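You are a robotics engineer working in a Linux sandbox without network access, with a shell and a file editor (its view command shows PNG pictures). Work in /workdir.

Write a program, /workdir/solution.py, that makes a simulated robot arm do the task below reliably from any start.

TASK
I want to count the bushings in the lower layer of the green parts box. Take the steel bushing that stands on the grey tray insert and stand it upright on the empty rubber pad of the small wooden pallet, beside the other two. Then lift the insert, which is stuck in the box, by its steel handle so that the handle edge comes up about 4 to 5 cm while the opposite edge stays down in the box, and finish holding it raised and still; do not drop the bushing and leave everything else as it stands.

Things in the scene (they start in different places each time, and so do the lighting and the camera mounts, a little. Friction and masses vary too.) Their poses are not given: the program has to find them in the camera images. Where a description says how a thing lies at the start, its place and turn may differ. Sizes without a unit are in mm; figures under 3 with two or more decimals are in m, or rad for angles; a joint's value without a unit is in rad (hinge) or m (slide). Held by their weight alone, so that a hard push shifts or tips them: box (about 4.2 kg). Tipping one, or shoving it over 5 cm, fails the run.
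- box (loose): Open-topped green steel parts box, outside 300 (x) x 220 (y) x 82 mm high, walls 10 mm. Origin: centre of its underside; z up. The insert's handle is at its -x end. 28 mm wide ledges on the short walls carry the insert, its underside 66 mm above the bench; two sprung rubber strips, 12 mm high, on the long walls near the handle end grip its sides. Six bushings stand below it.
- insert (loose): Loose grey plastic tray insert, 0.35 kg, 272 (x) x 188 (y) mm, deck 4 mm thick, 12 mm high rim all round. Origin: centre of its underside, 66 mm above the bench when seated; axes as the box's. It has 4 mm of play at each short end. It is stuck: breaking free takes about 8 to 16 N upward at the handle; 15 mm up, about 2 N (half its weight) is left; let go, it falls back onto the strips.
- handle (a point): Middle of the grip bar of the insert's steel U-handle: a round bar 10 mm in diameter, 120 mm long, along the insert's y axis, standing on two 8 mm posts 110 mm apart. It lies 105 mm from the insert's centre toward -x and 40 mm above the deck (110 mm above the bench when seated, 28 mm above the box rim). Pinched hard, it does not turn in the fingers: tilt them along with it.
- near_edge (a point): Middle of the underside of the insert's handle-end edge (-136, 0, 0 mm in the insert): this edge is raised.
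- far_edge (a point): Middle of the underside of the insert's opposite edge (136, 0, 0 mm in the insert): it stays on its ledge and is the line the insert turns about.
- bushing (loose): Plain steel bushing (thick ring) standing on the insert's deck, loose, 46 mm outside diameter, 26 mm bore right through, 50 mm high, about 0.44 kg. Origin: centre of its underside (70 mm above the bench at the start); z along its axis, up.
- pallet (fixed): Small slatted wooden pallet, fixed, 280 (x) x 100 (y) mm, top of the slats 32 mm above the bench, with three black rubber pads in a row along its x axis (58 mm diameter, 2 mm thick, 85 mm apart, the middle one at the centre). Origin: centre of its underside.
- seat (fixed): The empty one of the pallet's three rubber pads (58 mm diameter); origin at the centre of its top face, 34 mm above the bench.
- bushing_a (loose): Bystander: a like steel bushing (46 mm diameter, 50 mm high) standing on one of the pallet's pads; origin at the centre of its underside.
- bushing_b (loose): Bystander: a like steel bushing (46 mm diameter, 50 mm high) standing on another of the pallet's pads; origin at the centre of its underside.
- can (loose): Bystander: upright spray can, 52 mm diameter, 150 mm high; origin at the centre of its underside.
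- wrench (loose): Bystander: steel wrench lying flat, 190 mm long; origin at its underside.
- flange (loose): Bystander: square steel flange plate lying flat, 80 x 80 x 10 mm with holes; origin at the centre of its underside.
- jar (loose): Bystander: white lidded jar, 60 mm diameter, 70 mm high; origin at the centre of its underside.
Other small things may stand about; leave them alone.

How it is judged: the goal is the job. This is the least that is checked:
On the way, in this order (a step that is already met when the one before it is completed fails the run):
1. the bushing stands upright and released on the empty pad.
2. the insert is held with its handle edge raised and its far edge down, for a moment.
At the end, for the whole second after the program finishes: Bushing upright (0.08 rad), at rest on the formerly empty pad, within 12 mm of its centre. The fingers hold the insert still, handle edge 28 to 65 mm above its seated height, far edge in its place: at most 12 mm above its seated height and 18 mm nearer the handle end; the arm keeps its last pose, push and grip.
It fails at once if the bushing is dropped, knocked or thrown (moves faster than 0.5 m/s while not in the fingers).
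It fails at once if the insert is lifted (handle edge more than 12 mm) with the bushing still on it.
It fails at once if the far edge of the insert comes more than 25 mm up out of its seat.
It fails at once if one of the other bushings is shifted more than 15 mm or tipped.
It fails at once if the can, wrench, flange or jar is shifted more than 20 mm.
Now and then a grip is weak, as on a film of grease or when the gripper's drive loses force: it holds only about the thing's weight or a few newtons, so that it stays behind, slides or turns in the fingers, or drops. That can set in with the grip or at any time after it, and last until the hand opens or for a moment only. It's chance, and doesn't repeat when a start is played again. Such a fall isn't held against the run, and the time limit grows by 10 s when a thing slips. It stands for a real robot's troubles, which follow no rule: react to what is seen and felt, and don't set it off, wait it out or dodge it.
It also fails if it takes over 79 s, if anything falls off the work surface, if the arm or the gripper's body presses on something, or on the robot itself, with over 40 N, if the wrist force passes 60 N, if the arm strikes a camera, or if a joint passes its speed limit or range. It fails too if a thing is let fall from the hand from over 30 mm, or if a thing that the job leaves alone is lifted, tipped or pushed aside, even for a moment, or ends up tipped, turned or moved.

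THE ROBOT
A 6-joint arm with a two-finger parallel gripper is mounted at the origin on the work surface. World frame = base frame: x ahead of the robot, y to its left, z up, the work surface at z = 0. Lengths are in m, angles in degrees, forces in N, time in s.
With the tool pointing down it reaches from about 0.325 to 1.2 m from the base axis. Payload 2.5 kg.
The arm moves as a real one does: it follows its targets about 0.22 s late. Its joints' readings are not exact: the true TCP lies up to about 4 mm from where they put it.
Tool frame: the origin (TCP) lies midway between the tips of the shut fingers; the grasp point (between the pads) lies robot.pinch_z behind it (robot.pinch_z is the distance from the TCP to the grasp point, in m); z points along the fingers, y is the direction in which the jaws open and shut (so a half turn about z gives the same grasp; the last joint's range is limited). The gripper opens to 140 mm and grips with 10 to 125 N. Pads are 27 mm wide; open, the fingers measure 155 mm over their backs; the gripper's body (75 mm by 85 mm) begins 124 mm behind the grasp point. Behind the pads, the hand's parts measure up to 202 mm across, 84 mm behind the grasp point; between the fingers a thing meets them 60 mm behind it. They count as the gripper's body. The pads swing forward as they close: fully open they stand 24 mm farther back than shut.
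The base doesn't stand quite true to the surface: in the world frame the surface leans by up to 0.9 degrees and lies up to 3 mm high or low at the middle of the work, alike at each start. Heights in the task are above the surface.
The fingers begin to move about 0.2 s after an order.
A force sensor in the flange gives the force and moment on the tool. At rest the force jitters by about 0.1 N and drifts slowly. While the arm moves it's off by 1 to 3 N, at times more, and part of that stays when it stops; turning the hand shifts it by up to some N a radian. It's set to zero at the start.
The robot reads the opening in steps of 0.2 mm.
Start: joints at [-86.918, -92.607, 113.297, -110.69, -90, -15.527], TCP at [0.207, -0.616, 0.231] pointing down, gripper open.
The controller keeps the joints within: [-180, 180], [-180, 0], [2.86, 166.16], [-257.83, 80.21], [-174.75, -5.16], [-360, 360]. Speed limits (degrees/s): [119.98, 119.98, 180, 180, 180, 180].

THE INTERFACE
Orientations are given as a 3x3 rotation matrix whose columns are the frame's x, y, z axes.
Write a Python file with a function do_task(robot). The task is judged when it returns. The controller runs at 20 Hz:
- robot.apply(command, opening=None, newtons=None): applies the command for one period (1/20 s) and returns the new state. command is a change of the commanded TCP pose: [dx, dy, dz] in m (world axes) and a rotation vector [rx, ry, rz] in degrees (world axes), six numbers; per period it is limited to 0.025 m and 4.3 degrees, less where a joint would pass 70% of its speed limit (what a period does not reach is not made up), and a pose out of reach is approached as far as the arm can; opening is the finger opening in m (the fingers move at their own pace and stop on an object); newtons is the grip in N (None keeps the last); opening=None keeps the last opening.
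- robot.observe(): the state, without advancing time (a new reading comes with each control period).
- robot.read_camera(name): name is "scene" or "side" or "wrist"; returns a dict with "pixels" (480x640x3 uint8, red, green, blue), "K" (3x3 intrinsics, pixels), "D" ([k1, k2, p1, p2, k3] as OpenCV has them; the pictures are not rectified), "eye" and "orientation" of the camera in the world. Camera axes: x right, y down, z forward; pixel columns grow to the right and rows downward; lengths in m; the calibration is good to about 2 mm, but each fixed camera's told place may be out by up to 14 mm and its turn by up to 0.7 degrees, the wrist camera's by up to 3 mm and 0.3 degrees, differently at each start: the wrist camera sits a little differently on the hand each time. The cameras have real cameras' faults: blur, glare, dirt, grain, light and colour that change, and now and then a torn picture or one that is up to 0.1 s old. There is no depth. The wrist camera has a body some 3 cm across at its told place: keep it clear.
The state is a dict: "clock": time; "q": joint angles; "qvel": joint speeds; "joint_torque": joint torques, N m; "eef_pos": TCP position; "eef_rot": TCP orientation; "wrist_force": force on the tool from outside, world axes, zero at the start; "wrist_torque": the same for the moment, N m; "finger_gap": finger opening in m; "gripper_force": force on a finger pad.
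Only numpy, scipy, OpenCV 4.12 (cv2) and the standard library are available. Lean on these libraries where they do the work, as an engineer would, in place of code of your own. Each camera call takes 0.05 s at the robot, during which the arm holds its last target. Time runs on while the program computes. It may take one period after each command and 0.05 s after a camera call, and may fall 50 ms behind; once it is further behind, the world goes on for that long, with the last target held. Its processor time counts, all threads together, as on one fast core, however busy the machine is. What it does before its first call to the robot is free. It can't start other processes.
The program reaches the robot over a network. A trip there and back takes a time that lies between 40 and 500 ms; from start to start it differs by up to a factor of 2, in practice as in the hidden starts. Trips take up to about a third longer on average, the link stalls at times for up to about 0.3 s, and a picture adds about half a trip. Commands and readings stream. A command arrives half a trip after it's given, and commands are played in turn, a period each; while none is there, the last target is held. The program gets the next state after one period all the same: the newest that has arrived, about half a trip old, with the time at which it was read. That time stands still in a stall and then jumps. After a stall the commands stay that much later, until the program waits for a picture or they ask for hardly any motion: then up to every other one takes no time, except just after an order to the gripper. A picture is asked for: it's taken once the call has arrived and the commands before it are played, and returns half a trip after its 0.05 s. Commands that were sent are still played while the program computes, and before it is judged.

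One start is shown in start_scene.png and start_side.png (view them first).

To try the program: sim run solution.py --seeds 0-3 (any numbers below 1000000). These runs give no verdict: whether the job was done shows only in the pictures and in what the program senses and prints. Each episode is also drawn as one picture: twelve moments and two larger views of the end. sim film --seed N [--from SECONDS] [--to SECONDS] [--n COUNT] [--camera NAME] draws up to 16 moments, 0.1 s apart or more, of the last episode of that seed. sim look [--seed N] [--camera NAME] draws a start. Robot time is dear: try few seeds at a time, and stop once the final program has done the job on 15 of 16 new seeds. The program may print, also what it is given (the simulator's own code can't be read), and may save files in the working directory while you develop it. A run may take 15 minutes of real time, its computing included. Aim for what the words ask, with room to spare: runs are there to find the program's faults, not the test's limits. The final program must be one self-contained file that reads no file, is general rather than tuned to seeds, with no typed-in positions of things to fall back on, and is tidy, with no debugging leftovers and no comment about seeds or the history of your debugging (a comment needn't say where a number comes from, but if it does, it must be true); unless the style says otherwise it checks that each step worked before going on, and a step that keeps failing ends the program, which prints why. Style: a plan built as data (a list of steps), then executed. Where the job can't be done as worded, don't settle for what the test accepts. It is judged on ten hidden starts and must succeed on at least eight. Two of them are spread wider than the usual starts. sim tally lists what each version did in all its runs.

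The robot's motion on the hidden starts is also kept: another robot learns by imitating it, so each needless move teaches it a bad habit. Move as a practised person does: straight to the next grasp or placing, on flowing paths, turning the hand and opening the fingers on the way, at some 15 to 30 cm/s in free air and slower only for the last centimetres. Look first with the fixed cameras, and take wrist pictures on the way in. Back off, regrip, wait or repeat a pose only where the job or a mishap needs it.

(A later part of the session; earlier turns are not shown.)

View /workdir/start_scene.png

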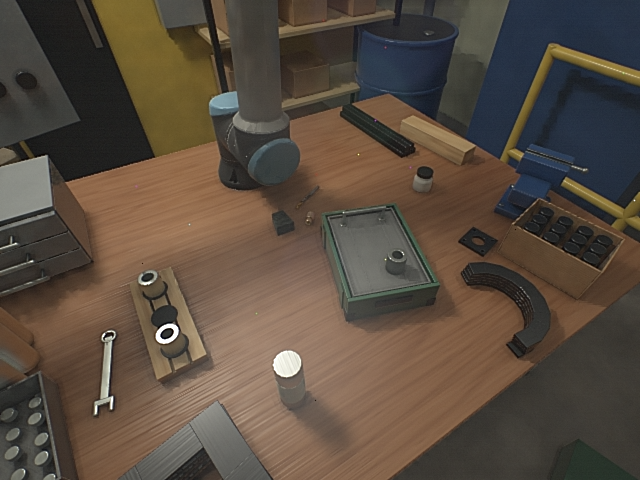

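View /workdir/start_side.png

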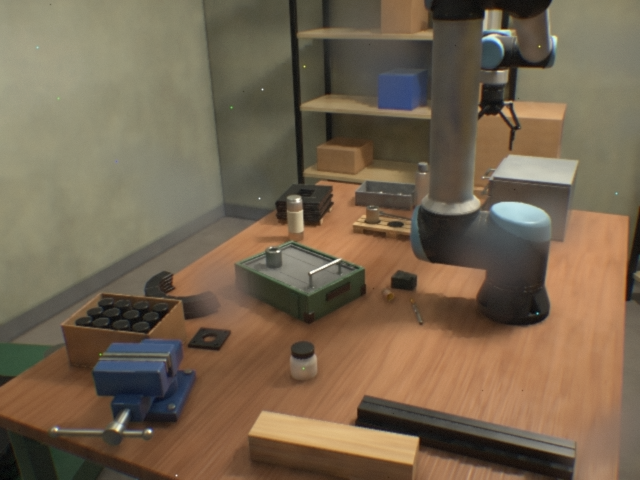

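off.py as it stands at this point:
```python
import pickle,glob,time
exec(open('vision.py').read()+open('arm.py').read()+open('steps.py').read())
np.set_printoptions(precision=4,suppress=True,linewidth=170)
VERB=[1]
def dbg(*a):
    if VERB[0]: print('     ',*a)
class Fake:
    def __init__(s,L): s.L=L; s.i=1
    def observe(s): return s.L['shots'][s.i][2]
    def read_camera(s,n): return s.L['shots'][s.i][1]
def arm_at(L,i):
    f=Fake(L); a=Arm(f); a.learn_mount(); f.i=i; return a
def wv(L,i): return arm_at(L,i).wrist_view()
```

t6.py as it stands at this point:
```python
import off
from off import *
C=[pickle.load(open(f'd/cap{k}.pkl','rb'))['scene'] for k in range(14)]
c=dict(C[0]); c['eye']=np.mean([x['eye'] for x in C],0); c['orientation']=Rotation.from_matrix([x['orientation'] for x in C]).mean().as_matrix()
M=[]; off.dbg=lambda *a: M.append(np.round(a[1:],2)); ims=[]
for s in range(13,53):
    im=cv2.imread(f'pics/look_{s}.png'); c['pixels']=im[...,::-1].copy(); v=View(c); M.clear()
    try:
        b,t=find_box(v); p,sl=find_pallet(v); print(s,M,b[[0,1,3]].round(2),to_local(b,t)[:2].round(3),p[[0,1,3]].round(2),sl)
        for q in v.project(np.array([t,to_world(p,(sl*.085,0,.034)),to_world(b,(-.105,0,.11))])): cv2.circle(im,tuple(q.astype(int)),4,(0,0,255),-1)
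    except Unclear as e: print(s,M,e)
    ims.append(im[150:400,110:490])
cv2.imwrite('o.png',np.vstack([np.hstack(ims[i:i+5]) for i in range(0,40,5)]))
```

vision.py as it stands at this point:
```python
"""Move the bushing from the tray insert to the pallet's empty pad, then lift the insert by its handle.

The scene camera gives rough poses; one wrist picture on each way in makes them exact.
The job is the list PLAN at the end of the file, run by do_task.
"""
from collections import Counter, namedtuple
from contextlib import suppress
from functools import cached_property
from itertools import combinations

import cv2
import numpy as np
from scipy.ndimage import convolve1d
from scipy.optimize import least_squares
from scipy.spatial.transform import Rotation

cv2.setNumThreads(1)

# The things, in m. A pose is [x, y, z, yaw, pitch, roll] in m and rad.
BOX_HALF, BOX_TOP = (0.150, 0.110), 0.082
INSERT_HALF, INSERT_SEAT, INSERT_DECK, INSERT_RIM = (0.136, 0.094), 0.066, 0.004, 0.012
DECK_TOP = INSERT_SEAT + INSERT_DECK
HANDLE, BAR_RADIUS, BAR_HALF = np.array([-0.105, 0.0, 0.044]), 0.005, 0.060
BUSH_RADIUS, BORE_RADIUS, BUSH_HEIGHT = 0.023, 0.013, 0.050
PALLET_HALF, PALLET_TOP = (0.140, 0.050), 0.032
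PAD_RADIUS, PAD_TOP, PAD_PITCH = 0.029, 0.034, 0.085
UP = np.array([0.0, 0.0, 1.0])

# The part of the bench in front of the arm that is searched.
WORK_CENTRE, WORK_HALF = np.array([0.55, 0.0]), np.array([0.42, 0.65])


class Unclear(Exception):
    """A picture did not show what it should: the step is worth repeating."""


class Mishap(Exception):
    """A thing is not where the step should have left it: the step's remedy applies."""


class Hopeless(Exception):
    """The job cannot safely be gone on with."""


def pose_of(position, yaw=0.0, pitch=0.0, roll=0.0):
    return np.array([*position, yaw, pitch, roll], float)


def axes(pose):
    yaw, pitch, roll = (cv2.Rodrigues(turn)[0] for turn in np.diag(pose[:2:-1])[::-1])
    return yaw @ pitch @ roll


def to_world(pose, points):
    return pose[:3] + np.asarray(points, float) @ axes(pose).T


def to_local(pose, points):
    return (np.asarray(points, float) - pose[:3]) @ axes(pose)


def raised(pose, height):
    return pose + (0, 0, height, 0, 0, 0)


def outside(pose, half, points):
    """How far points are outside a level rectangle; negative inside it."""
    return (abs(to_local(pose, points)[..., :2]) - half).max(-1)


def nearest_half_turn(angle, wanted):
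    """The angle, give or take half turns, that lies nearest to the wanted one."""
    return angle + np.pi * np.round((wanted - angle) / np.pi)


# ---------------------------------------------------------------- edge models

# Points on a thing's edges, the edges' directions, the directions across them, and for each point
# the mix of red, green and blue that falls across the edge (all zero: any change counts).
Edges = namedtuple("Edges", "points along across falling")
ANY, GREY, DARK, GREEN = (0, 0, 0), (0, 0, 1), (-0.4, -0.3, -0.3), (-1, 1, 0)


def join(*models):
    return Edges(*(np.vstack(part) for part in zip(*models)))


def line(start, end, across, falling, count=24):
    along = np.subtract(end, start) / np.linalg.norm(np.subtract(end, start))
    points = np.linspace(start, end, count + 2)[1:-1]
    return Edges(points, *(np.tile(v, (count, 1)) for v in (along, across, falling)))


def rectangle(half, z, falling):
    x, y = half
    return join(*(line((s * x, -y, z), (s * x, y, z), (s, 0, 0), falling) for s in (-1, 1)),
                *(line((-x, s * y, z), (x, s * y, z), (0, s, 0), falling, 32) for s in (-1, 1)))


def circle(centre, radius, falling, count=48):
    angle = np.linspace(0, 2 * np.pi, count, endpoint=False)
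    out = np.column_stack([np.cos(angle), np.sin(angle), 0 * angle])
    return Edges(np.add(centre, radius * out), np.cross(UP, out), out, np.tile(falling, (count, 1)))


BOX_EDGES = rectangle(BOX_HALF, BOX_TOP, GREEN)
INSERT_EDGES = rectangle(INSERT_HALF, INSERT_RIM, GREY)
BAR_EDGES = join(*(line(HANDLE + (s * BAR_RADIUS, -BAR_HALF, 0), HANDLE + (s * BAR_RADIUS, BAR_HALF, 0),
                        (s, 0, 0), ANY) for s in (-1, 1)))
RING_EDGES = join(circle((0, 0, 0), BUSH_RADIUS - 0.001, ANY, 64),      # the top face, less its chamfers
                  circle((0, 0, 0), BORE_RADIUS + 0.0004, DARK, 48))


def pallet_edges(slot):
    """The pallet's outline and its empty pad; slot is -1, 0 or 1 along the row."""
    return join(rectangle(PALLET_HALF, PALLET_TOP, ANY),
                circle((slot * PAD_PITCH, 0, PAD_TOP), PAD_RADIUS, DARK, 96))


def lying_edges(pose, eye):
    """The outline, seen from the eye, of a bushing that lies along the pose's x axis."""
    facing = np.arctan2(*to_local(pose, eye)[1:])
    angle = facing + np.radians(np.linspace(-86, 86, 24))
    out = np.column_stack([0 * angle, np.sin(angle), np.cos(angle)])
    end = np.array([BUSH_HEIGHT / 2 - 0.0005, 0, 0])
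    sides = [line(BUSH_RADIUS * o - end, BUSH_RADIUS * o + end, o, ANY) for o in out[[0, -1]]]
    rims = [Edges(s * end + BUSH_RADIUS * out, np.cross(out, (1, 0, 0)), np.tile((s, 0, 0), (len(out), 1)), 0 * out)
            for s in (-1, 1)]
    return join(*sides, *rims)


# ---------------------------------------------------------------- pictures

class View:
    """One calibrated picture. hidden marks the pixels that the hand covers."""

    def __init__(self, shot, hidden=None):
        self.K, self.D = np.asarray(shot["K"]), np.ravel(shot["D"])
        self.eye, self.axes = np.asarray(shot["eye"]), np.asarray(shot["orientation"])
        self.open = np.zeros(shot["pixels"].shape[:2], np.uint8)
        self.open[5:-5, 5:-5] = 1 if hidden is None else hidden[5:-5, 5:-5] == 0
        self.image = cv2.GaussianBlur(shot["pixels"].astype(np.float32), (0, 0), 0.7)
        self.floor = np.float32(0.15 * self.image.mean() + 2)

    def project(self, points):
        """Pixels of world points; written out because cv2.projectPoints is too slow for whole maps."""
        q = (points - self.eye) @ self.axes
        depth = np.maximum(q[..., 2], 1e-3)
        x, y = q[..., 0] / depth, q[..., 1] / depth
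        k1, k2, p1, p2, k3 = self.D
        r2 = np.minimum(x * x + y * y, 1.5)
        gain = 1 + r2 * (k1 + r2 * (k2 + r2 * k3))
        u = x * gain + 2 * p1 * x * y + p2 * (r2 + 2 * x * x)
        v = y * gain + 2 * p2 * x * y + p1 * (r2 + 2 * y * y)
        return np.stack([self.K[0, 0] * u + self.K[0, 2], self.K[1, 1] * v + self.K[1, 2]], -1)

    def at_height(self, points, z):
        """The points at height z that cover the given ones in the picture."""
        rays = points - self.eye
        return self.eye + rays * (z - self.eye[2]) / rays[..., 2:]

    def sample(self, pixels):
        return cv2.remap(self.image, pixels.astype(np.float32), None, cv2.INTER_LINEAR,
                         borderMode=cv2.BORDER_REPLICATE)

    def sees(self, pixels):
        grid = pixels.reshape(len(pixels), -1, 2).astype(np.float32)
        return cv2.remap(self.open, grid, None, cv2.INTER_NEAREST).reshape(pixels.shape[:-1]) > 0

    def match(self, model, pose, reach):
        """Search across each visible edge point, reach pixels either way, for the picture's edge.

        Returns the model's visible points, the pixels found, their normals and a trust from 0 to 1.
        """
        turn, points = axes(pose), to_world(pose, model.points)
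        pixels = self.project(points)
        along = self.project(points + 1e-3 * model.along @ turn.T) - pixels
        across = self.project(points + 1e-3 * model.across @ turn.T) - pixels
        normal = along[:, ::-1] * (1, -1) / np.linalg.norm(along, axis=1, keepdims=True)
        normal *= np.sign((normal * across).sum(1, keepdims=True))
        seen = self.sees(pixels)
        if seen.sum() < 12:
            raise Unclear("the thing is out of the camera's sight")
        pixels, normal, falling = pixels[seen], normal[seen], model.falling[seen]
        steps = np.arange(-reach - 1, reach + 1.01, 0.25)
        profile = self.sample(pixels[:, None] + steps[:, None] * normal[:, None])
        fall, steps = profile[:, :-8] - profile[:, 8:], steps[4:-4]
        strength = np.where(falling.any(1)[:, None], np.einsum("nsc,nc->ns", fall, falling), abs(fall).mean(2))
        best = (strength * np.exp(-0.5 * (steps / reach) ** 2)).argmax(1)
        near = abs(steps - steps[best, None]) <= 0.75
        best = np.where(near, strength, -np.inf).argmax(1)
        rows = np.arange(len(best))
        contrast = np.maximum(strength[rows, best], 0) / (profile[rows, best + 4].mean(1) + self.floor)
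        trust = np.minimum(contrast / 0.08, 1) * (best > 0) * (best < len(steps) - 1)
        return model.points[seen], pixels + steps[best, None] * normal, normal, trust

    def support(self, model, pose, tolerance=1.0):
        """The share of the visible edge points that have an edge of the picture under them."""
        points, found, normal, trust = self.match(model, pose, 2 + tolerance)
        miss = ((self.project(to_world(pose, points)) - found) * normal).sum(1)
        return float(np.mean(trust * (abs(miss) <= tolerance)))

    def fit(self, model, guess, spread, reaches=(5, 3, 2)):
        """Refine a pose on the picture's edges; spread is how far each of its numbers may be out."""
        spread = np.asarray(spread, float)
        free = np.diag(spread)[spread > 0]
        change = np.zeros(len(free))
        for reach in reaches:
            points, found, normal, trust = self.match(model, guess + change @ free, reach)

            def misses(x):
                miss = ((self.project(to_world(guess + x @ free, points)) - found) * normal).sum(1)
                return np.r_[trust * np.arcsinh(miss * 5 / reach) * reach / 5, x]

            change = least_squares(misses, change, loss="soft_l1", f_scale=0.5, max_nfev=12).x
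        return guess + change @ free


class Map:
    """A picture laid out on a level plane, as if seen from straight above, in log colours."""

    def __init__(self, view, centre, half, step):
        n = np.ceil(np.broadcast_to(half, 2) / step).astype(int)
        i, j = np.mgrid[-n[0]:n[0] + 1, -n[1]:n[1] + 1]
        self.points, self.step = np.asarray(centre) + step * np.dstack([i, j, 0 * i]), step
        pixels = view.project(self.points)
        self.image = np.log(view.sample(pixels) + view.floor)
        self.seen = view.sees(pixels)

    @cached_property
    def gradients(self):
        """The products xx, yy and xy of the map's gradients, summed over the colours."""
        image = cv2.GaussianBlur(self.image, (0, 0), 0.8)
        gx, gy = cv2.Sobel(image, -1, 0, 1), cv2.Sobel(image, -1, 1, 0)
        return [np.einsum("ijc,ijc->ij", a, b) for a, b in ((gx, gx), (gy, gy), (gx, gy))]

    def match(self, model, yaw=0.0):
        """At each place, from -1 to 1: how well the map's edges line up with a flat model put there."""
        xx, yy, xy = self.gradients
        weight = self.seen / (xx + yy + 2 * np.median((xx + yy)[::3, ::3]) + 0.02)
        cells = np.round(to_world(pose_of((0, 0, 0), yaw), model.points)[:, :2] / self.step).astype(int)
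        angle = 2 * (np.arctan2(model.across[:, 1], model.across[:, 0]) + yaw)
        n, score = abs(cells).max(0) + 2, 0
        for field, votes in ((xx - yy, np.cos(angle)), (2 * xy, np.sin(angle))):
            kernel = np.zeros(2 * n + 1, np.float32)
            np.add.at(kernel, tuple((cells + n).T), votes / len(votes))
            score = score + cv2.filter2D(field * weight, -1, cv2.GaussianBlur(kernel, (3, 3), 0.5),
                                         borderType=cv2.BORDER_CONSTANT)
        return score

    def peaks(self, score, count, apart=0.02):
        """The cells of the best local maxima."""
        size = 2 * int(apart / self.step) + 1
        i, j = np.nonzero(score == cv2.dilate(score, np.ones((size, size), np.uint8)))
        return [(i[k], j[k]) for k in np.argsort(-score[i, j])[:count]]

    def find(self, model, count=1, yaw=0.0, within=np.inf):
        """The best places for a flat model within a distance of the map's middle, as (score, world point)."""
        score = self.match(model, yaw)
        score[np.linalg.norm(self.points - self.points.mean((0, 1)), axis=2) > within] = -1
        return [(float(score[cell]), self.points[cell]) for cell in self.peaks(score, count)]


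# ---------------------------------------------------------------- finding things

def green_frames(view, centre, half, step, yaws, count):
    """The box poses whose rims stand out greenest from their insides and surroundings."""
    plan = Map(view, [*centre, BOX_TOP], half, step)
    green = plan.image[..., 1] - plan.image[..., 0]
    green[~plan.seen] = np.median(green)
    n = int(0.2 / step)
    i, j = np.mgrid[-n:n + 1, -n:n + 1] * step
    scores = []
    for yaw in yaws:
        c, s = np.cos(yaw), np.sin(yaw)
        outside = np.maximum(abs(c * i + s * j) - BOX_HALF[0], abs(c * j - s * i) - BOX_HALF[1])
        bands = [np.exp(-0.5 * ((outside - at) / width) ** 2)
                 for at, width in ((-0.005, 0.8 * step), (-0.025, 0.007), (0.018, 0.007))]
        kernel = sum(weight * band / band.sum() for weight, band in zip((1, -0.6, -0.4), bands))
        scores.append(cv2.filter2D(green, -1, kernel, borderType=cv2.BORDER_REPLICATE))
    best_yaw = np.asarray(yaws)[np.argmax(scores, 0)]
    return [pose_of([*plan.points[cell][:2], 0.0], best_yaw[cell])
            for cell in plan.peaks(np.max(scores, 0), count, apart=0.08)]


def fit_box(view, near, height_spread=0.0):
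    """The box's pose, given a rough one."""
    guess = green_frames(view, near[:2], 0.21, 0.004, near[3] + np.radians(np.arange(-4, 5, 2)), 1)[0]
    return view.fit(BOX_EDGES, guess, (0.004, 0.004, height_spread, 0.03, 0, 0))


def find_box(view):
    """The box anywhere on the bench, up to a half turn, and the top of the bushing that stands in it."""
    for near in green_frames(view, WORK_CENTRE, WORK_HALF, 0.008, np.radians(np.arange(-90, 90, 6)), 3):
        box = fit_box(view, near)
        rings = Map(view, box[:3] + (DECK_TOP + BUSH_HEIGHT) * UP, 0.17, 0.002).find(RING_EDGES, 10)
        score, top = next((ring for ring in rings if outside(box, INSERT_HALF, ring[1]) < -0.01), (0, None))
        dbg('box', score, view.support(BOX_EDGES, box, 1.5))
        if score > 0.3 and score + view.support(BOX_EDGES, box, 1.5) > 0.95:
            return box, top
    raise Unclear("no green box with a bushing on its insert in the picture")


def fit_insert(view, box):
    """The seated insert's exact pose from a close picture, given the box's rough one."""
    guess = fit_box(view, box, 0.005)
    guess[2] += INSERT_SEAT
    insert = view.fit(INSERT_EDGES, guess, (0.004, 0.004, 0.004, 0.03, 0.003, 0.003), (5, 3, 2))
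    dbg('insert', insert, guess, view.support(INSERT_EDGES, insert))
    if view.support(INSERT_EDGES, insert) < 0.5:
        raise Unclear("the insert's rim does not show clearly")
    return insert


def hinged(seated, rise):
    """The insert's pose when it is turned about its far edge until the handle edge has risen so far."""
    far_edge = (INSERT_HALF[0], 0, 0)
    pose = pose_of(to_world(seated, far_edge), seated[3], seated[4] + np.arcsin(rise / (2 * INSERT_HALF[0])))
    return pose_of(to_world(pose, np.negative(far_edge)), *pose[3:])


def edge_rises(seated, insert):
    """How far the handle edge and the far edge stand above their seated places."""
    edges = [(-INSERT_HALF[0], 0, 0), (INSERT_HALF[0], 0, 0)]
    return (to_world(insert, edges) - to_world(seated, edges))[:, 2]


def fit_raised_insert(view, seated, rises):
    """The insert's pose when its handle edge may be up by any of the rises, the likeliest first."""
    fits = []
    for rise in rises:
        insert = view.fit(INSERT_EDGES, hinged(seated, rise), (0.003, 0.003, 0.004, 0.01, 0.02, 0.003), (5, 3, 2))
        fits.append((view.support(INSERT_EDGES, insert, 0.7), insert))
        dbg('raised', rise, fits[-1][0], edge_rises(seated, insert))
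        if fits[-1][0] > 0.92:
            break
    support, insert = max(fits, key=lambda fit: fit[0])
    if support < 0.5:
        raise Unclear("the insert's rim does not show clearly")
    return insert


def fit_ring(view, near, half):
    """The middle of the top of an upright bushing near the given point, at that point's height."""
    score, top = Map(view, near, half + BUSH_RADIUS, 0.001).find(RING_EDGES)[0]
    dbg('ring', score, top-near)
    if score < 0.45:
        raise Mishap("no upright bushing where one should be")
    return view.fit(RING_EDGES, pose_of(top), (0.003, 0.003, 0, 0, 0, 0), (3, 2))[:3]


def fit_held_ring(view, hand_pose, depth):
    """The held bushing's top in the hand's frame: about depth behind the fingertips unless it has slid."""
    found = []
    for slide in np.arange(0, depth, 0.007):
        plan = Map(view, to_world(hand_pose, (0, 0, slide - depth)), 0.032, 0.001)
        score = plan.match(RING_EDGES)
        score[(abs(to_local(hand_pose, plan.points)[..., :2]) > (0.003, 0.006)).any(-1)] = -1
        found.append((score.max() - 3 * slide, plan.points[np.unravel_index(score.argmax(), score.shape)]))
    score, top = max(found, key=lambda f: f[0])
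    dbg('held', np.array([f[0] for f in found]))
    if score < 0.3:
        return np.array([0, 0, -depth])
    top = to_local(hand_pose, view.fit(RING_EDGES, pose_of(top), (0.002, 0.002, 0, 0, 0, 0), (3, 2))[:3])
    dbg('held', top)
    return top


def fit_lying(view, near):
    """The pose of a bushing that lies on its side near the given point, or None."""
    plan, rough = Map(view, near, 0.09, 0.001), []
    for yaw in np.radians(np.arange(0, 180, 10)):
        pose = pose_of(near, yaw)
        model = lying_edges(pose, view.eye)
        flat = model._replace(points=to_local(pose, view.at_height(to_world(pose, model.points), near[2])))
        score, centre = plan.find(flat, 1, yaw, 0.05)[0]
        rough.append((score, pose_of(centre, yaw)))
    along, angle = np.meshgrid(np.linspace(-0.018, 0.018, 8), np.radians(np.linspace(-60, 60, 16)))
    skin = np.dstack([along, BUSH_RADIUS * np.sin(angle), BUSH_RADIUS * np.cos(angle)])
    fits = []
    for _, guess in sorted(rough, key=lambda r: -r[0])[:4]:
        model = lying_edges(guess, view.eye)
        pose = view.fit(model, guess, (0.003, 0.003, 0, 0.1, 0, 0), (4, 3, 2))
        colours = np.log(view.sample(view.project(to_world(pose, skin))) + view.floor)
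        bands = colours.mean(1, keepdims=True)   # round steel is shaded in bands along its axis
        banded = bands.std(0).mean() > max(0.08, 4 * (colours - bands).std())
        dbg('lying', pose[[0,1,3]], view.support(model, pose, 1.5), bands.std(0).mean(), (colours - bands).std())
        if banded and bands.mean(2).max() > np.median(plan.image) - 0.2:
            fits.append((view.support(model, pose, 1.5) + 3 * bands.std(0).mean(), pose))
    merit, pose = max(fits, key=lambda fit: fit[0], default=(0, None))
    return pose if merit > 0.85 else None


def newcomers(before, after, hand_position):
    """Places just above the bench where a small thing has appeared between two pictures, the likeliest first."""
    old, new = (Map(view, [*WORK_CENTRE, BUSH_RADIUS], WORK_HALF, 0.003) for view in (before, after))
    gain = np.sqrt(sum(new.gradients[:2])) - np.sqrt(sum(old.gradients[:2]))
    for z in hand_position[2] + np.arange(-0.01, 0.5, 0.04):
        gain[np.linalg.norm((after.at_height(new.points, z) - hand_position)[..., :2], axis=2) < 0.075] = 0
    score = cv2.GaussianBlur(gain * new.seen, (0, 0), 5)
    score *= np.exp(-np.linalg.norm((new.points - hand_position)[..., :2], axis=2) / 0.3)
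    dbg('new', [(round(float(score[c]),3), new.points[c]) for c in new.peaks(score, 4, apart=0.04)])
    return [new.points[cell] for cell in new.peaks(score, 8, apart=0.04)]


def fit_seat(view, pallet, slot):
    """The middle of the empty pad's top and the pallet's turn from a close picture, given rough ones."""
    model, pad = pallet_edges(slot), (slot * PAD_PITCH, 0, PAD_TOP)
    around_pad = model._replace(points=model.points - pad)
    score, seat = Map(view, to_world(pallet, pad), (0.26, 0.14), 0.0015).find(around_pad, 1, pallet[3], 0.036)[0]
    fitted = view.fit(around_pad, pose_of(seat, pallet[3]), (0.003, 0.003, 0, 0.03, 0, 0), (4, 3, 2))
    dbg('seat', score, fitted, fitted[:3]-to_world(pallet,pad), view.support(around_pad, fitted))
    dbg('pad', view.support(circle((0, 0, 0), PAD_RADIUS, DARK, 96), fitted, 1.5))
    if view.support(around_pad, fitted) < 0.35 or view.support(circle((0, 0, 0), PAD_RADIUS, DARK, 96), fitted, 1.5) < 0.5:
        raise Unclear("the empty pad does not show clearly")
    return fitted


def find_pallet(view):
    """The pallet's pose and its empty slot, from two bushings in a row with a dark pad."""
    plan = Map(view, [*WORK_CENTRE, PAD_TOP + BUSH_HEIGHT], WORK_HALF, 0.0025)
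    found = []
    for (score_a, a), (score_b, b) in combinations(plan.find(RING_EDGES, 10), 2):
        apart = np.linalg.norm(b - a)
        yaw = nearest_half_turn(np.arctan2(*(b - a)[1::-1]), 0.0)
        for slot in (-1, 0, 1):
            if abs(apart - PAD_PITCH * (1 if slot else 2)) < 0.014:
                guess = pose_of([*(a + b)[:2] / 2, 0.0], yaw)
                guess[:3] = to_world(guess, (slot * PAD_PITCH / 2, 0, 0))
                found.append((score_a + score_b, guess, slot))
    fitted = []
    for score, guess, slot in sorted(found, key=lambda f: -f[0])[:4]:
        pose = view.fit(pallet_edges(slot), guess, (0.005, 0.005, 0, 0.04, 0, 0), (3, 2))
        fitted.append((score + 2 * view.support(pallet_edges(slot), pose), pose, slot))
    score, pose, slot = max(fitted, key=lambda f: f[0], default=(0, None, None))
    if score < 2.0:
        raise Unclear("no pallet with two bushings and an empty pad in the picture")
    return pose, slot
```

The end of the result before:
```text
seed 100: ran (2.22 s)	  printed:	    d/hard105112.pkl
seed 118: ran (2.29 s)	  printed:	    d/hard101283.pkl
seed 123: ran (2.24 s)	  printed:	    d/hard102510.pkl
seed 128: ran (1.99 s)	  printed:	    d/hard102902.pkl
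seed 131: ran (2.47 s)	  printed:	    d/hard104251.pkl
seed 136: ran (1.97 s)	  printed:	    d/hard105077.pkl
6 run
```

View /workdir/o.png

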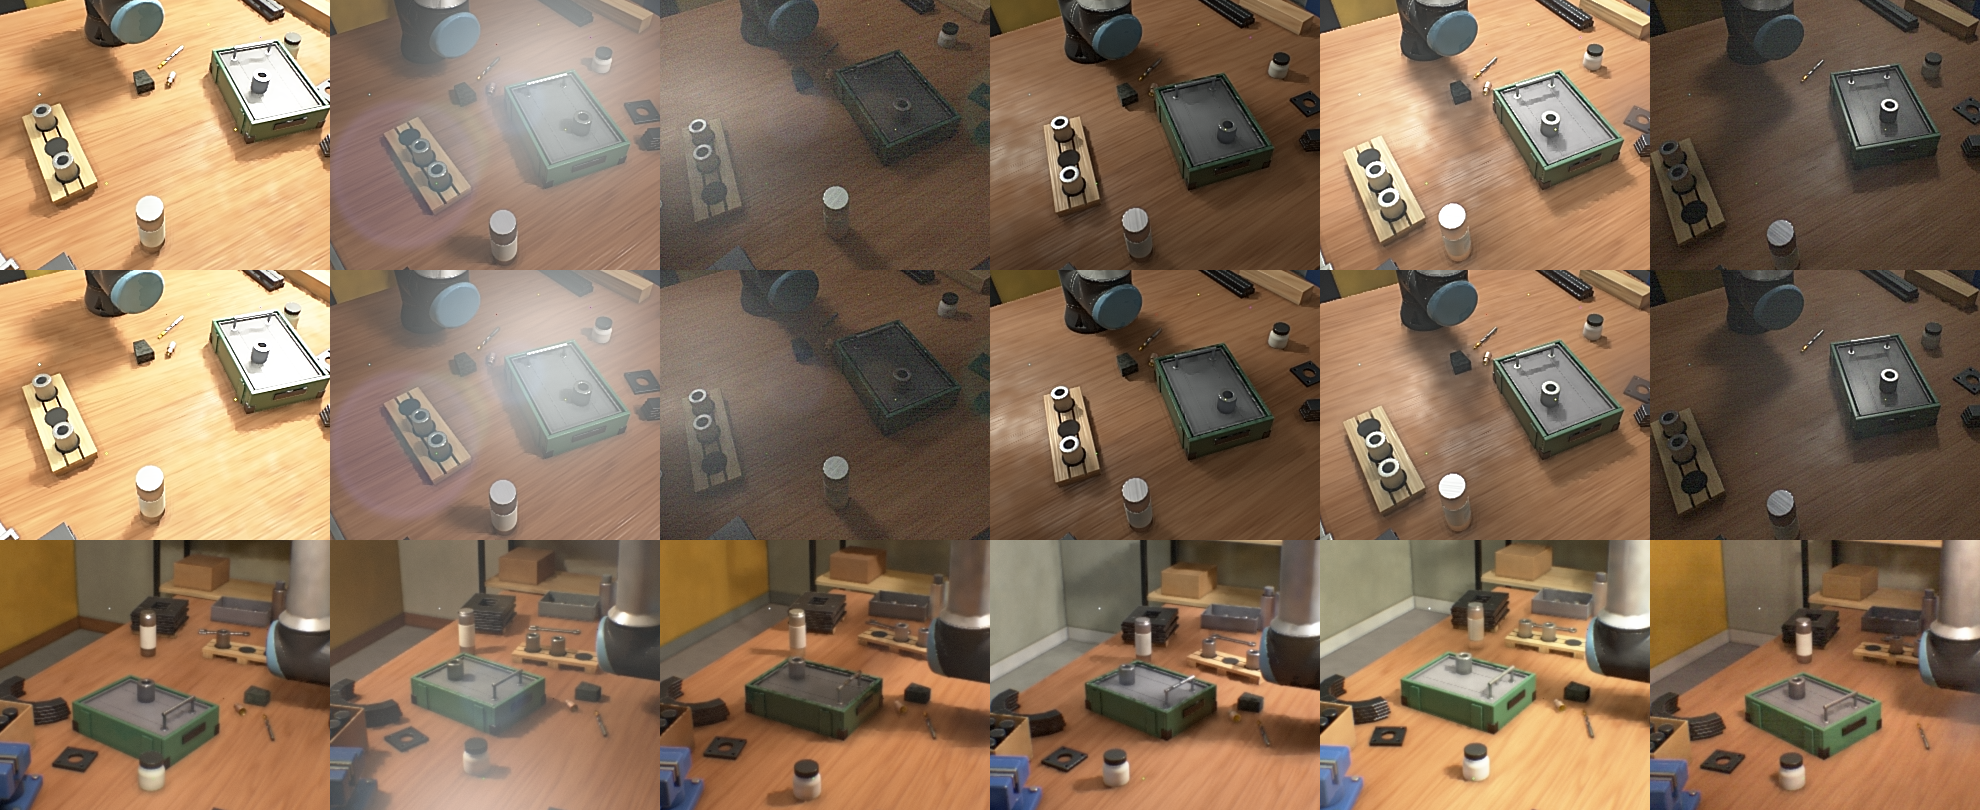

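```bash
cd /workdir; python3 - <<'E'
s=open('vision.py').read()
a=s.index('def green_frames'); b=s.index('def hinged')
s=s[:a]+'''def search_box(view, centre, half, step, yaws):
    """The box pose that best explains the picture: straight edges, a green rim, and no wood inside it."""
    plan = Map(view, [*centre, BOX_TOP - 0.002], half, step)
    green = plan.image[..., 1] - plan.image[..., 0]
    low, middle, high = np.percentile(green[plan.seen], (10, 50, 90))
    green = np.where(plan.seen, np.clip((green - middle) / (high - low), -1, 1.5), 0).astype(np.float32)
    n = int(0.2 / step)
    i, j = np.mgrid[-n:n + 1, -n:n + 1] * step
    cells, found = np.dstack([i, j, 0 * i]), []
    for yaw in yaws:
        out = outside(pose_of((0, 0, 0), yaw), BOX_HALF, cells)
        bands = [(0.5, abs(out + 0.005) < 0.006), (-0.3, abs(out + 0.025) < 0.008), (0.2, out < 0),
                 (-0.4, abs(out - 0.02) < 0.015)]
        kernel = sum(weight * band / band.sum() for weight, band in bands)
        score = plan.match(RIM_EDGES, yaw) + cv2.filter2D(green, -1, kernel, borderType=cv2.BORDER_CONSTANT)
        cell = np.unravel_index(score.argmax(), score.shape)
        found.append((score[cell], pose_of([*plan.points[cell][:2], 0.0], yaw)))
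    score, box = max(found, key=lambda f: f[0])
    dbg('search', score, max([0]+[f[0] for f in found if abs(np.sin(f[1][3]-box[3]))>.3]))
    return box


def fit_box(view, near, step, height_spread):
    """The box's pose, given a rough one."""
    guess = search_box(view, near[:2], 0.21, step, near[3] + np.radians(np.arange(-4, 5, 2)))
    return view.fit(RIM_EDGES, guess, (0.003, 0.003, height_spread, 0.03, 0, 0), (4, 3, 2) if height_spread else (2, 2))


def find_box(view):
    """The box anywhere on the bench, up to a half turn, and the top of the bushing that stands in it."""
    near = search_box(view, WORK_CENTRE, WORK_HALF, 0.006, np.radians(np.arange(-90, 90, 5)))
    box = fit_box(view, near, 0.003, 0)
    rings = Map(view, box[:3] + (DECK_TOP + BUSH_HEIGHT) * UP, 0.17, 0.002).find(RING_EDGES, 20)
    score, top = next((ring for ring in rings if outside(box, INSERT_HALF, ring[1]) < -0.02), (0, None))
    dbg('box', score, view.support(RIM_EDGES, box, 1.5))
    if score < 0.25 or view.support(RIM_EDGES, box, 1.5) < 0.3:
        raise Unclear("no green box with a bushing on its insert in the picture")
    return box, top


def fit_insert(view, box):
    """The seated insert's exact pose from a close picture, given the box's rough one."""
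    guess = raised(fit_box(view, box, 0.002, 0.005), INSERT_SEAT)
    insert = view.fit(INSERT_EDGES, guess, (0.003, 0.003, 0.004, 0.03, 0.003, 0.003), (5, 3, 2))
    dbg('insert', insert, view.support(INSERT_EDGES, insert))
    if view.support(INSERT_EDGES, insert) < 0.5:
        raise Unclear("the insert's rim does not show clearly")
    return insert


'''+s[b:]
s=s.replace("BOX_EDGES = rectangle(BOX_HALF, BOX_TOP, GREEN)\n","RIM_EDGES = join(rectangle(BOX_HALF, BOX_TOP, GREEN), rectangle(INSERT_HALF, INSERT_SEAT + INSERT_RIM, GREY))\n")
s=s.replace('''        xx, yy, xy = self.gradients
        weight = self.seen / (xx + yy + 2 * np.median((xx + yy)[::3, ::3]) + 0.02)
''','')
s=s.replace("for field, votes in ((xx - yy, np.cos(angle)), (2 * xy, np.sin(angle))):","for field, votes in zip(self.directions, (np.cos(angle), np.sin(angle))):").replace("filter2D(field * weight,","filter2D(field,")
s=s.replace('''    def match(self, model, yaw=0.0):''','''    @cached_property
    def directions(self):
        """Cosine and sine of twice the edges' direction, faded where an edge is weak for its surroundings."""
        xx, yy, xy = self.gradients
        size = 2 * int(0.025 / self.step) + 1
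        usual = cv2.blur(np.sqrt(xx + yy), (size, size)) ** 2
        weight = self.seen / (xx + yy + K1 * usual + K2 * np.median((xx + yy)[::3, ::3]) + K3)
        return (xx - yy) * weight, 2 * xy * weight

    def match(self, model, yaw=0.0):''')
s+="K1,K2,K3=.4,.3,.002\n"
s=s.replace('''    score, pose, slot = max(fitted''','''    dbg('pallet', *sorted([f[0] for f in fitted]+[0])[:-3:-1])
    score, pose, slot = max(fitted''')
open('vision.py','w').write(s)
E
cat > t7.py <<'E'
import off
from off import *
M=[]; off.dbg=lambda *a: M.append(np.round(a[1:],2).tolist())
for K in ((0,2,.02),(.4,.3,.002),(.15,.3,.002)):
  off.K1,off.K2,off.K3=K; print(K)
  for f in sorted(glob.glob('d/hard*'))+['d/cap0.pkl','d/cap5.pkl','d/cap9.pkl']:
    d=pickle.load(open(f,'rb')); v=View(d['scene']); M.clear(); t0=time.process_time()
    try:
        b,t=find_box(v); p,sl=find_pallet(v); print(f[2:],str(M).replace('0000000','')[:0],[['%.2f'%x for x in m] for m in M],b[[0,1,3]].round(3),to_local(b,t)[:2].round(3),sl,round(time.process_time()-t0,2))
    except Unclear as e: print(f,M,e)
E
python3 t7.py | tr -d "'"; sed -i 's/print(s,M,b/print(s,*M,b/' t6.py; python3 t6.py
```

```text
(0, 2, 0.02)
hard101283.pkl  [[0.94, 0.50], [0.95, 0.00], [0.57, 0.69], [3.33, 2.18]] [ 0.502  0.266 -0.201] [ 0.019 -0.035] 0 1.15
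hard102510.pkl  [[0.71, 0.42], [1.00, 0.00], [0.58, 0.74], [3.32, 2.61]] [ 0.566  0.154 -0.228] [0.065 0.021] -1 0.93
hard102902.pkl  [[0.83, 0.42], [0.78, 0.00], [0.72, 0.86], [3.47, 2.65]] [ 0.538  0.168 -0.07 ] [ 0.074 -0.027] 1 0.95
hard104251.pkl  [[1.17, 0.50], [1.20, 0.00], [0.67, 0.91], [3.59, 3.07]] [ 0.565  0.114 -0.237] [0.073 0.013] 0 0.96
hard105077.pkl  [[1.23, 0.55], [1.21, 0.00], [0.90, 0.95], [3.27, 2.50]] [ 0.57   0.139 -0.082] [ 0.043 -0.039] -1 0.98
hard105112.pkl  [[1.04, 0.43], [1.11, 0.00], [0.97, 0.72], [3.23, 2.27]] [ 0.523  0.187 -0.327] [0.056 0.002] 1 0.94
cap0.pkl  [[1.07, 0.46], [1.13, 0.00], [0.87, 0.51], [3.12, 2.44]] [ 0.525  0.137 -0.342] [0.04  0.008] 1 1.04
cap5.pkl  [[1.29, 0.66], [1.31, 0.00], [0.71, 0.93], [3.27, 2.55]] [0.578 0.012 0.065] [0.017 0.015] -1 1.08
cap9.pkl  [[1.19, 0.55], [1.13, 0.00], [0.88, 0.90], [3.08, 2.25]] [0.579 0.071 0.202] [0.015 0.025] -1 1.03
(0.4, 0.3, 0.002)
hard101283.pkl  [[0.80, 0.45], [0.82, 0.00], [0.45, 0.70], [3.11, 1.61]] [ 0.502  0.266 -0.199] [ 0.02  -0.037] 0 1.08
hard102510.pkl  [[0.76, 0.40], [1.04, 0.00], [0.62, 0.74], [3.10, 2.22]] [ 0.566  0.154 -0.228] [0.065 0.021] -1 1.09
hard102902.pkl  [[0.81, 0.39], [0.80, 0.00], [0.73, 0.86], [3.39, 2.65]] [ 0.538  0.168 -0.07 ] [ 0.074 -0.027] 1 0.77
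hard104251.pkl  [[1.08, 0.46], [1.11, 0.00], [0.63, 0.91], [3.34, 1.39]] [ 0.565  0.114 -0.237] [0.073 0.013] 0 0.69
hard105077.pkl  [[1.09, 0.51], [1.10, 0.00], [0.80, 0.95], [3.05, 2.28]] [ 0.57   0.139 -0.082] [ 0.043 -0.039] -1 0.81
hard105112.pkl  [[0.93, 0.39], [1.02, 0.00], [0.89, 0.72], [3.00, 2.04]] [ 0.523  0.187 -0.327] [0.056 0.002] 1 0.89
cap0.pkl  [[0.96, 0.42], [1.00, 0.00], [0.73, 0.51], [2.98, 2.54]] [ 0.525  0.137 -0.342] [0.042 0.007] 1 0.93
cap5.pkl  [[1.13, 0.60], [1.19, 0.00], [0.64, 0.93], [2.96, 2.25]] [0.578 0.012 0.065] [0.017 0.015] -1 0.95
cap9.pkl  [[1.09, 0.50], [1.02, 0.00], [0.78, 0.90], [2.86, 2.03]] [0.579 0.071 0.202] [0.015 0.025] -1 0.74
(0.15, 0.3, 0.002)
hard101283.pkl  [[0.90, 0.50], [0.91, 0.00], [0.52, 0.70], [3.24, 1.74]] [ 0.502  0.266 -0.199] [ 0.019 -0.035] 0 0.89
hard102510.pkl  [[0.84, 0.44], [1.12, 0.00], [0.68, 0.74], [3.24, 2.36]] [ 0.566  0.154 -0.228] [0.065 0.021] -1 0.85
hard102902.pkl  [[0.88, 0.43], [0.86, 0.00], [0.78, 0.86], [3.48, 2.74]] [ 0.538  0.168 -0.07 ] [ 0.074 -0.027] 1 0.86
hard104251.pkl  [[1.17, 0.48], [1.19, 0.00], [0.69, 0.91], [3.49, 1.68]] [ 0.565  0.114 -0.237] [0.073 0.013] 0 0.85
hard105077.pkl  [[1.19, 0.54], [1.20, 0.00], [0.88, 0.95], [3.17, 2.40]] [ 0.57   0.139 -0.082] [ 0.043 -0.039] -1 0.84
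hard105112.pkl  [[1.02, 0.42], [1.11, 0.00], [0.94, 0.72], [3.18, 2.22]] [ 0.523  0.187 -0.327] [0.056 0.002] 1 0.8
cap0.pkl  [[1.05, 0.46], [1.09, 0.00], [0.84, 0.51], [3.12, 2.40]] [ 0.525  0.137 -0.342] [0.04  0.008] 1 1.02
cap5.pkl  [[1.24, 0.66], [1.29, 0.00], [0.70, 0.93], [3.14, 2.42]] [0.578 0.012 0.065] [0.017 0.015] -1 1.13
cap9.pkl  [[1.20, 0.53], [1.12, 0.00], [0.86, 0.90], [2.99, 2.16]] [0.579 0.071 0.202] [0.015 0.025] -1 1.0
13 [0.78 0.43] [0.84 0.  ] [0.87 0.51] [2.73 1.94] [ 0.55  0.15 -0.3 ] [0.049 0.005] [ 0.49 -0.36  0.01] 1
14 [0.99 0.52] [0.87 0.  ] [0.78 0.69] [2.92 1.67] [ 0.56  0.17 -0.01] [ 0.058 -0.018] [ 0.44 -0.2  -0.03] 0
15 [0.95 0.48] [0.9 0. ] [0.56 0.6 ] [2.8 2.1] [ 0.53  0.17 -0.1 ] [ 0.043 -0.026] [ 0.45 -0.31  0.27] -1
16 [0.98 0.64] [1.02 0.  ] [0.76 0.79] [3.07 2.3 ] [0.58 0.07 0.25] [0.03  0.003] [ 0.53 -0.29 -0.2 ] -1
17 [1.18 0.44] [1.23 0.  ] [0.77 0.84] [3.19 2.65] [ 0.55  0.09 -0.27] [ 0.038 -0.033] [ 0.44 -0.28 -0.02] 1
18 [1.09 0.49] [1.16 0.  ] [0.67 0.95] [3.21 2.69] [ 0.6   0.15 -0.01] [ 0.05 -0.01] [ 0.44 -0.17 -0.  ] 1
19 [1.09 0.56] [1.18 0.  ] [0.79 0.9 ] [2.93 1.64] [ 0.53  0.16 -0.01] [ 0.066 -0.013] [ 0.44 -0.17 -0.2 ] 0
20 [1.16 0.48] [1.19 0.  ] [0.77 0.96] [3.15 2.02] [0.55 0.05 0.17] [0.073 0.034] [ 0.48 -0.17  0.24] -1
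21 [1.17 0.42] [1.2 0. ] [0.84 0.88] [2.97 2.07] [ 0.59  0.04 -0.16] [ 0.019 -0.019] [ 0.53 -0.34 -0.21] 1
22 [1.09 0.47] [1.07 0.  ] [0.86 0.79] [3.38 1.43] [ 0.49  0.26 -0.17] [0.056 0.007] [ 0.45 -0.19  0.11] 0
23 [1.15 0.5 ] [1.13 0.  ] [0.65 0.98] [3.09 2.63] [0.55 0.15 0.04] [ 0.023 -0.015] [ 0.4  -0.36  0.1 ] 1
24 [1.09 0.44] [1.26 0.  ] [0.86 1.  ] [3.12 1.77] [ 0.56 -0.01  0.06] [-0.015 -0.021] [ 0.4  -0.23  0.18] 0
25 [1.07 0.48] [1.08 0.  ] [0.74 0.71] [3.04 2.19] [ 0.54  0.15 -0.38] [ 0.042 -0.013] [ 0.51 -0.31 -0.02] -1
26 [0.85 0.39] [0.87 0.  ] [0.66 0.79] [2.99 1.85] [0.59 0.07 0.19] [0.054 0.008] [ 0.51 -0.27 -0.29] 0
27 [1.1  0.54] [1.16 0.  ] [0.81 0.87] [3.03 2.61] [0.57 0.08 0.15] [0.049 0.017] [ 0.43 -0.21  0.25] 1
28 [1.   0.46] [0.99 0.  ] [0.69 0.67] [3.   2.04] [0.59 0.11 0.25] [ 0.032 -0.004] [ 0.48 -0.21  0.09] 1
29 [0.95 0.56] [0.88 0.  ] [0.76 0.66] [3.22 2.04] [0.54 0.25 0.27] [0.069 0.003] [ 0.52 -0.35 -0.16] 1
30 [1.02 0.44] [0.93 0.  ] [0.61 0.81] [3.13 2.81] [ 0.54  0.17 -0.12] [ 0.021 -0.028] [ 0.46 -0.34  0.16] 0
31 [0.81 0.43] [0.82 0.  ] [0.44 0.38] [2.42 1.72] [ 0.52  0.3  -0.26] [ 0.069 -0.064] [ 0.42 -0.29 -0.04] 0
32 [0.97 0.43] [1.05 0.  ] [0.88 0.85] [3.4  2.67] [ 0.55  0.15 -0.29] [0.006 0.002] [ 0.42 -0.23 -0.1 ] 1
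33 [1.18 0.53] [1.3 0. ] [0.78 0.9 ] [3.27 2.49] [0.58 0.02 0.13] [ 0.04  -0.001] [ 0.46 -0.31 -0.06] -1
34 [1.05 0.43] [1.08 0.  ] [0.59 0.94] [3.02 2.44] [0.56 0.16 0.  ] [-0.016  0.012] [ 0.45 -0.3  -0.  ] -1
35 [1.06 0.43] [1.09 0.  ] [0.77 0.91] [3.03 2.67] [ 0.59  0.15 -0.24] [ 0.06  -0.025] [ 0.45 -0.23 -0.03] 1
36 [0.7  0.39] [0.86 0.  ] [0.63 0.71] [2.92 2.11] [ 0.58  0.14 -0.17] [0.066 0.02 ] [ 0.5  -0.22  0.1 ] -1
37 [1.18 0.51] [1.14 0.  ] [0.81 0.98] [3.17 2.76] [0.57 0.07 0.17] [0.057 0.013] [ 0.48 -0.34 -0.01] 0
38 [1.   0.52] [1.12 0.  ] [0.8  0.74] [2.99 2.18] [ 0.56  0.23 -0.23] [0.066 0.009] [ 0.52 -0.33 -0.24] -1
39 [1.11 0.6 ] [1.07 0.  ] [0.67 0.73] [2.69 2.27] [0.49 0.27 0.33] [0.026 0.002] [ 0.43 -0.33 -0.09] -1
40 [0.93 0.48] [0.88 0.  ] [0.76 0.74] [3.14 2.1 ] [0.57 0.17 0.29] [ 0.027 -0.006] [ 0.57 -0.25 -0.09] -1
41 [0.82 0.42] [0.83 0.  ] [0.75 0.76] [3.31 2.67] [ 0.53  0.18 -0.09] [ 0.075 -0.029] [ 0.46 -0.32 -0.14] 1
42 [0.92 0.5 ] [0.97 0.  ] [0.82 0.65] [2.69 2.03] [ 0.56 -0.03 -0.23] [ 0.008 -0.017] [ 0.45 -0.23 -0.18] 0
43 [0.91 0.48] [0.99 0.  ] [0.87 0.92] [3.05 1.86] [ 0.57  0.11 -0.11] [ 0.053 -0.04 ] [ 0.46 -0.3  -0.07] 0
44 [0.87 0.44] [0.89 0.  ] [0.6  0.53] [2.87 1.42] [ 0.56  0.1  -0.21] [0.078 0.017] [ 0.48 -0.25 -0.19] 0
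45 [1.08 0.58] [1.19 0.  ] [0.86 0.99] [3.22 2.04] [0.55 0.06 0.26] [ 0.05  -0.038] [ 0.51 -0.3  -0.15] 1
46 [1.  0.5] [1.05 0.  ] [0.86 0.88] [2.81 2.12] [0.57 0.08 0.03] [ 0.004 -0.012] [ 0.44 -0.32 -0.04] -1
47 [0.93 0.52] [0.91 0.  ] [0.72 0.65] [2.93 2.1 ] [0.63 0.06 0.17] [0.058 0.041] [ 0.48 -0.17 -0.25] 1
48 [0.84 0.46] [0.86 0.  ] [0.84 0.79] [2.36 2.15] [0.57 0.08 0.38] [ 0.041 -0.005] [ 0.49 -0.25 -0.04] -1
49 [0.94 0.47] [0.94 0.  ] [0.83 0.79] [2.6  2.32] [ 0.59  0.14 -0.09] [ 0.032 -0.039] [ 0.52 -0.31  0.04] -1
50 [1.08 0.4 ] [1.2 0. ] [0.72 0.99] [3.02 2.34] [0.56 0.13 0.11] [-0.035  0.034] [ 0.44 -0.28  0.  ] -1
51 [0.96 0.51] [1.04 0.  ] [0.6  0.75] [2.98 2.01] [0.59 0.03 0.32] [-0.029  0.009] [ 0.38 -0.26 -0.15] 1
52 [1.06 0.38] [1.1 0. ] [0.79 0.84] [2.82 2.08] [ 0.55  0.07 -0.32] [ 0.065 -0.031] [ 0.35 -0.34 -0.13] 1
```

```bash
cd /workdir; python3 - <<'E'
s=open('vision.py').read()
s=s.replace("K1 * usual + K2 * np.median((xx + yy)[::3, ::3]) + K3","0.1 * usual + 0.4 * np.median((xx + yy)[::3, ::3]) + 0.002").replace("K1,K2,K3=.4,.3,.002\n","")
s=s.replace('''        fitted.append((score + 2 * view.support(pallet_edges(slot), pose), pose, slot))''','''        pad, slats = (view.brightness(to_world(pose, circle((slot * PAD_PITCH, 0, PAD_TOP), radius, ANY).points))
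                      for radius in (0.6 * PAD_RADIUS, 1.4 * PAD_RADIUS))
        darkness = np.clip((slats - pad) / 0.25, 0, 1)
        fitted.append((score + 2 * view.support(pallet_edges(slot), pose) + darkness, pose, slot))''').replace("if score < 2.0:","if score < 2.5:")
s=s.replace('''    def sees(self''','''    def brightness(self, points):
        """The median log brightness of the picture at these world points."""
        return np.log(np.median(self.sample(self.project(points)[None])) + self.floor)

    def sees(self''')
open('vision.py','w').write(s)
E
sed -i 's/^for K in .*/for K in ((0,0,0),):/' t7.py; python3 t7.py | tr -d "'" | cut -c1-110; python3 t6.py | awk '{print $1,$8,$9,$10}' | paste - - - - -
cat vision.py arm.py steps.py harness.py > dev.py; sim run dev.py --seeds 100,118,123,128 > out.txt; grep -v '  > ' out.txt
```

```text
(0, 0, 0)
hard101283.pkl  [[0.93, 0.51], [0.93, 0.00], [0.55, 0.70], [4.28, 2.26]] [ 0.502  0.266 -0.199] [ 0.019 -0.035
hard102510.pkl  [[0.85, 0.45], [1.13, 0.00], [0.69, 0.74], [4.21, 2.59]] [ 0.566  0.154 -0.228] [0.065 0.021] 
hard102902.pkl  [[0.89, 0.43], [0.87, 0.00], [0.79, 0.86], [4.33, 3.56]] [ 0.538  0.168 -0.07 ] [ 0.074 -0.027
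hard104251.pkl  [[1.19, 0.49], [1.21, 0.00], [0.71, 0.91], [4.52, 1.76]] [ 0.565  0.114 -0.237] [0.073 0.013] 
hard105077.pkl  [[1.22, 0.55], [1.23, 0.00], [0.90, 0.95], [4.21, 3.35]] [ 0.57   0.139 -0.082] [ 0.043 -0.039
hard105112.pkl  [[1.05, 0.43], [1.13, 0.00], [0.96, 0.72], [4.23, 2.37]] [ 0.523  0.187 -0.327] [0.056 0.002] 
cap0.pkl  [[1.08, 0.47], [1.12, 0.00], [0.87, 0.51], [4.11, 2.43]] [ 0.525  0.137 -0.342] [0.04  0.008] 1 0.75
cap5.pkl  [[1.27, 0.67], [1.31, 0.00], [0.72, 0.93], [4.18, 2.86]] [0.578 0.012 0.065] [0.017 0.015] -1 0.71
cap9.pkl  [[1.22, 0.54], [1.14, 0.00], [0.88, 0.90], [4.03, 3.17]] [0.579 0.071 0.202] [0.015 0.025] -1 0.71
13 0.5 ] [3.97	14 0.67] [4.1 2.36]	15 0.6 ] [4.03	16 0.79] [4.27 3.13]	17 0.8 ] [4.37
18 0.95] [4.41 3.86]	19 [0.9 0.9] [4.13	20 0.96] [4.4 3.4]	21 0.88] [4.19 2.36]	22 0.79] [4.57 0.
23 0.98] [4.27 3.79]	24 1. ] [4.35	25 0.7 ] [4.24	26 0.79] [4.19 3.01]	27 0.87] [4.3 3.81]
28 0.67] [4.19 2.23]	29 0.66] [4.44 2.42]	30 0.81] [4.31 3.95]	31 0.38] [3.6 2.5]	32 0.85] [4.55 3.81]
33 0.9 ] [4.44	34 0.94] [4.21 3.61]	35 0.91] [4.23 3.82]	36 0.71] [4. 2.33]	37 0.98] [4.38 3.92]
38 0.74] [4.23 3.42]	39 0.65] [3.9 3.45]	40 0.74] [4.36 2.47]	41 0.76] [4.28 2.41]	42 0.65] [3.9 3.19]
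43 0.92] [4.23 2.75]	44 0.54] [4.06 2.11]	45 0.99] [4.48 2.26]	46 0.89] [3.99 3.24]	47 [4.11 2.28] [0.63
48 0.79] [3.53 3.32]	49 [0.92 0.79] [3.75	50 0.99] [4.21 3.11]	51 0.75] [4.19 2.22]	52 0.84] [4.04 2.55]
seed 100: ran (21.82 s, 0.54 s of it while the program computed)
  peaks (forces smoothed over 0.04 s; joint_speed as a share of its limit): {'wrist_N': 21.38, 'joint_speed': 0.31}
  printed:
    d/run_200682.pkl
    search 1.047 0.431
    search 1.126 0
    box 0.955 0.716
    pallet 4.225 2.369
    search 0.859 0
    insert [ 0.5208  0.1778  0.0678 -0.3219 -0.0002 -0.    ] 1.0
    ring 0.939 [-0.001  0.002  0.   ]
    seat 0.504 [ 0.5588 -0.3599  0.0358  0.0092  0.      0.    ] [0.0008 0.0046 0.    ] 0.905
    pad 0.969
    held [0.5679 0.5339 0.3595 0.2898 0.2556]
    held [-0.     -0.0002 -0.034 ]
    touch -0.003 -0.009 [-3.3362 -3.376  -4.0289 11.2405]
    check 0.823 [0.0001 0.0007 0.    ]
    search 1.178 0
    insert [ 0.5216  0.1738  0.0683 -0.3255 -0.0007  0.0051] 0.979
    bar 0.875
    raised 0.046 0.646 [ 0.0464 -0.0003]
    raised 0.04 0.695 [0.0419 0.0003]
    raised 0.034 0.678 [0.0415 0.0005]
    raised 0.028 0.654 [0.0409 0.0003]
    raised 0.022 0.639 [ 0.0188 -0.0026]
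    Done: the bushing is on its pad and the insert's handle edge is 42 mm up.
seed 118: ran (22.58 s, 0.57 s of it while the program computed)
  peaks (forces smoothed over 0.04 s; joint_speed as a share of its limit): {'wrist_N': 23.22, 'joint_speed': 0.34}
  printed:
    d/run_200677.pkl
    search 0.925 0.512
    search 0.93 0
    box 0.547 0.697
    pallet 4.279 2.259
    search 0.891 0
    insert [ 0.5018  0.2849  0.0675 -0.2065 -0.0016  0.0002] 0.942
    ring 0.918 [ 0.009 -0.003  0.   ]
    seat 0.519 [ 0.4414 -0.2974  0.0355  0.0495  0.      0.    ] [ 0.0046 -0.0128  0.    ] 0.688
    pad 0.631
    held [0.4891 0.421  0.1847 0.1231 0.1118]
    held [ 0.0001 -0.0013 -0.034 ]
    touch -0.004 -0.009 [-3.6447 -3.7607 -3.546  15.3527]
    check 0.734 [ 0.0007 -0.0006  0.    ]
    search 1.148 0
    insert [ 0.5003  0.2824  0.0676 -0.2052 -0.0008  0.0027] 1.0
    bar 0.688
    raised 0.046 1.0 [0.0448 0.0001]
    Done: the bushing is on its pad and the insert's handle edge is 45 mm up.
seed 123: ran (24.46 s, 0.75 s of it while the program computed)
  peaks (forces smoothed over 0.04 s; joint_speed as a share of its limit): {'wrist_N': 18.25, 'joint_speed': 0.33}
  printed:
    d/run_200679.pkl
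    search 0.852 0.45
    search 1.127 0
    box 0.691 0.74
    pallet 4.208 2.588
    search 0.872 0
    insert [ 0.5731  0.1479  0.0686 -0.2205 -0.0006  0.    ] 0.938
    ring 0.915 [-0.003  0.     0.   ]
    seat 0.447 [ 0.3884 -0.2165  0.0366  0.0634  0.      0.    ] [-0.0005  0.0011  0.    ] 0.824
    pad 0.902
    held [0.7057 0.6143 0.4871 0.3209 0.2452]
    held [-0.0004 -0.0013 -0.034 ]
    touch -0.003 -0.009 [-3.3422 -3.2989 -3.1736 14.0333]
    check 0.738 [ 0.0023 -0.0004  0.    ]
    search 1.199 0
    insert [ 0.5729  0.1461  0.069  -0.2214 -0.0011  0.007 ] 1.0
    bar 0.625
    'lift insert' failed: the grip on the handle has gone weak.
    raised 0.0 0.864 [0.0003 0.001 ]
    raised 0.014 0.841 [0.0006 0.001 ]
    raised 0.007 0.864 [0.0005 0.001 ]
    raised 0.02 0.852 [0.0005 0.001 ]
    raised 0.046 0.951 [ 0.0439 -0.0006]
    Done: the bushing is on its pad and the insert's handle edge is 44 mm up.
seed 128: ran (21.34 s, 0.71 s of it while the program computed)
  peaks (forces smoothed over 0.04 s; joint_speed as a share of its limit): {'wrist_N': 25.76, 'joint_speed': 0.29}
  printed:
    d/run_200678.pkl
    search 0.892 0.434
    search 0.865 0
    box 0.785 0.86
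    pallet 4.328 3.557
    search 0.732 0
    insert [ 0.5427  0.1598  0.0686 -0.0744  0.      0.    ] 1.0
    ring 0.943 [-0.002  0.001  0.   ]
    seat 0.445 [ 0.564  -0.3552  0.0366 -0.13    0.      0.    ] [-0.0019 -0.0067  0.    ] 0.888
    pad 0.942
    held [0.7956 0.7966 0.5692 0.3637 0.2891]
    held [-0.0023  0.0007 -0.027 ]
    touch -0.01 -0.015 [-4.0097 -3.9875 -3.0219 19.4627]
    check 0.951 [ 0.0023 -0.0011  0.    ]
    search 1.177 0
    insert [ 0.5419  0.1612  0.0679 -0.0734 -0.0016  0.0058] 1.0
    bar 0.979
    raised 0.046 0.852 [ 0.0453 -0.0012]
    raised 0.04 0.867 [ 0.0448 -0.001 ]
    raised 0.034 0.833 [ 0.0448 -0.0011]
    raised 0.028 0.867 [ 0.0447 -0.0009]
    raised 0.022 0.574 [0.0186 0.    ]
    Done: the bushing is on its pad and the insert's handle edge is 45 mm up.
seed 100 drawn, picture: /workdir/pics/film_49_100.png
seed 118 drawn, picture: /workdir/pics/film_49_118.png
seed 123 drawn, picture: /workdir/pics/film_49_123.png
seed 128 drawn, picture: /workdir/pics/film_49_128.png
4 run
```

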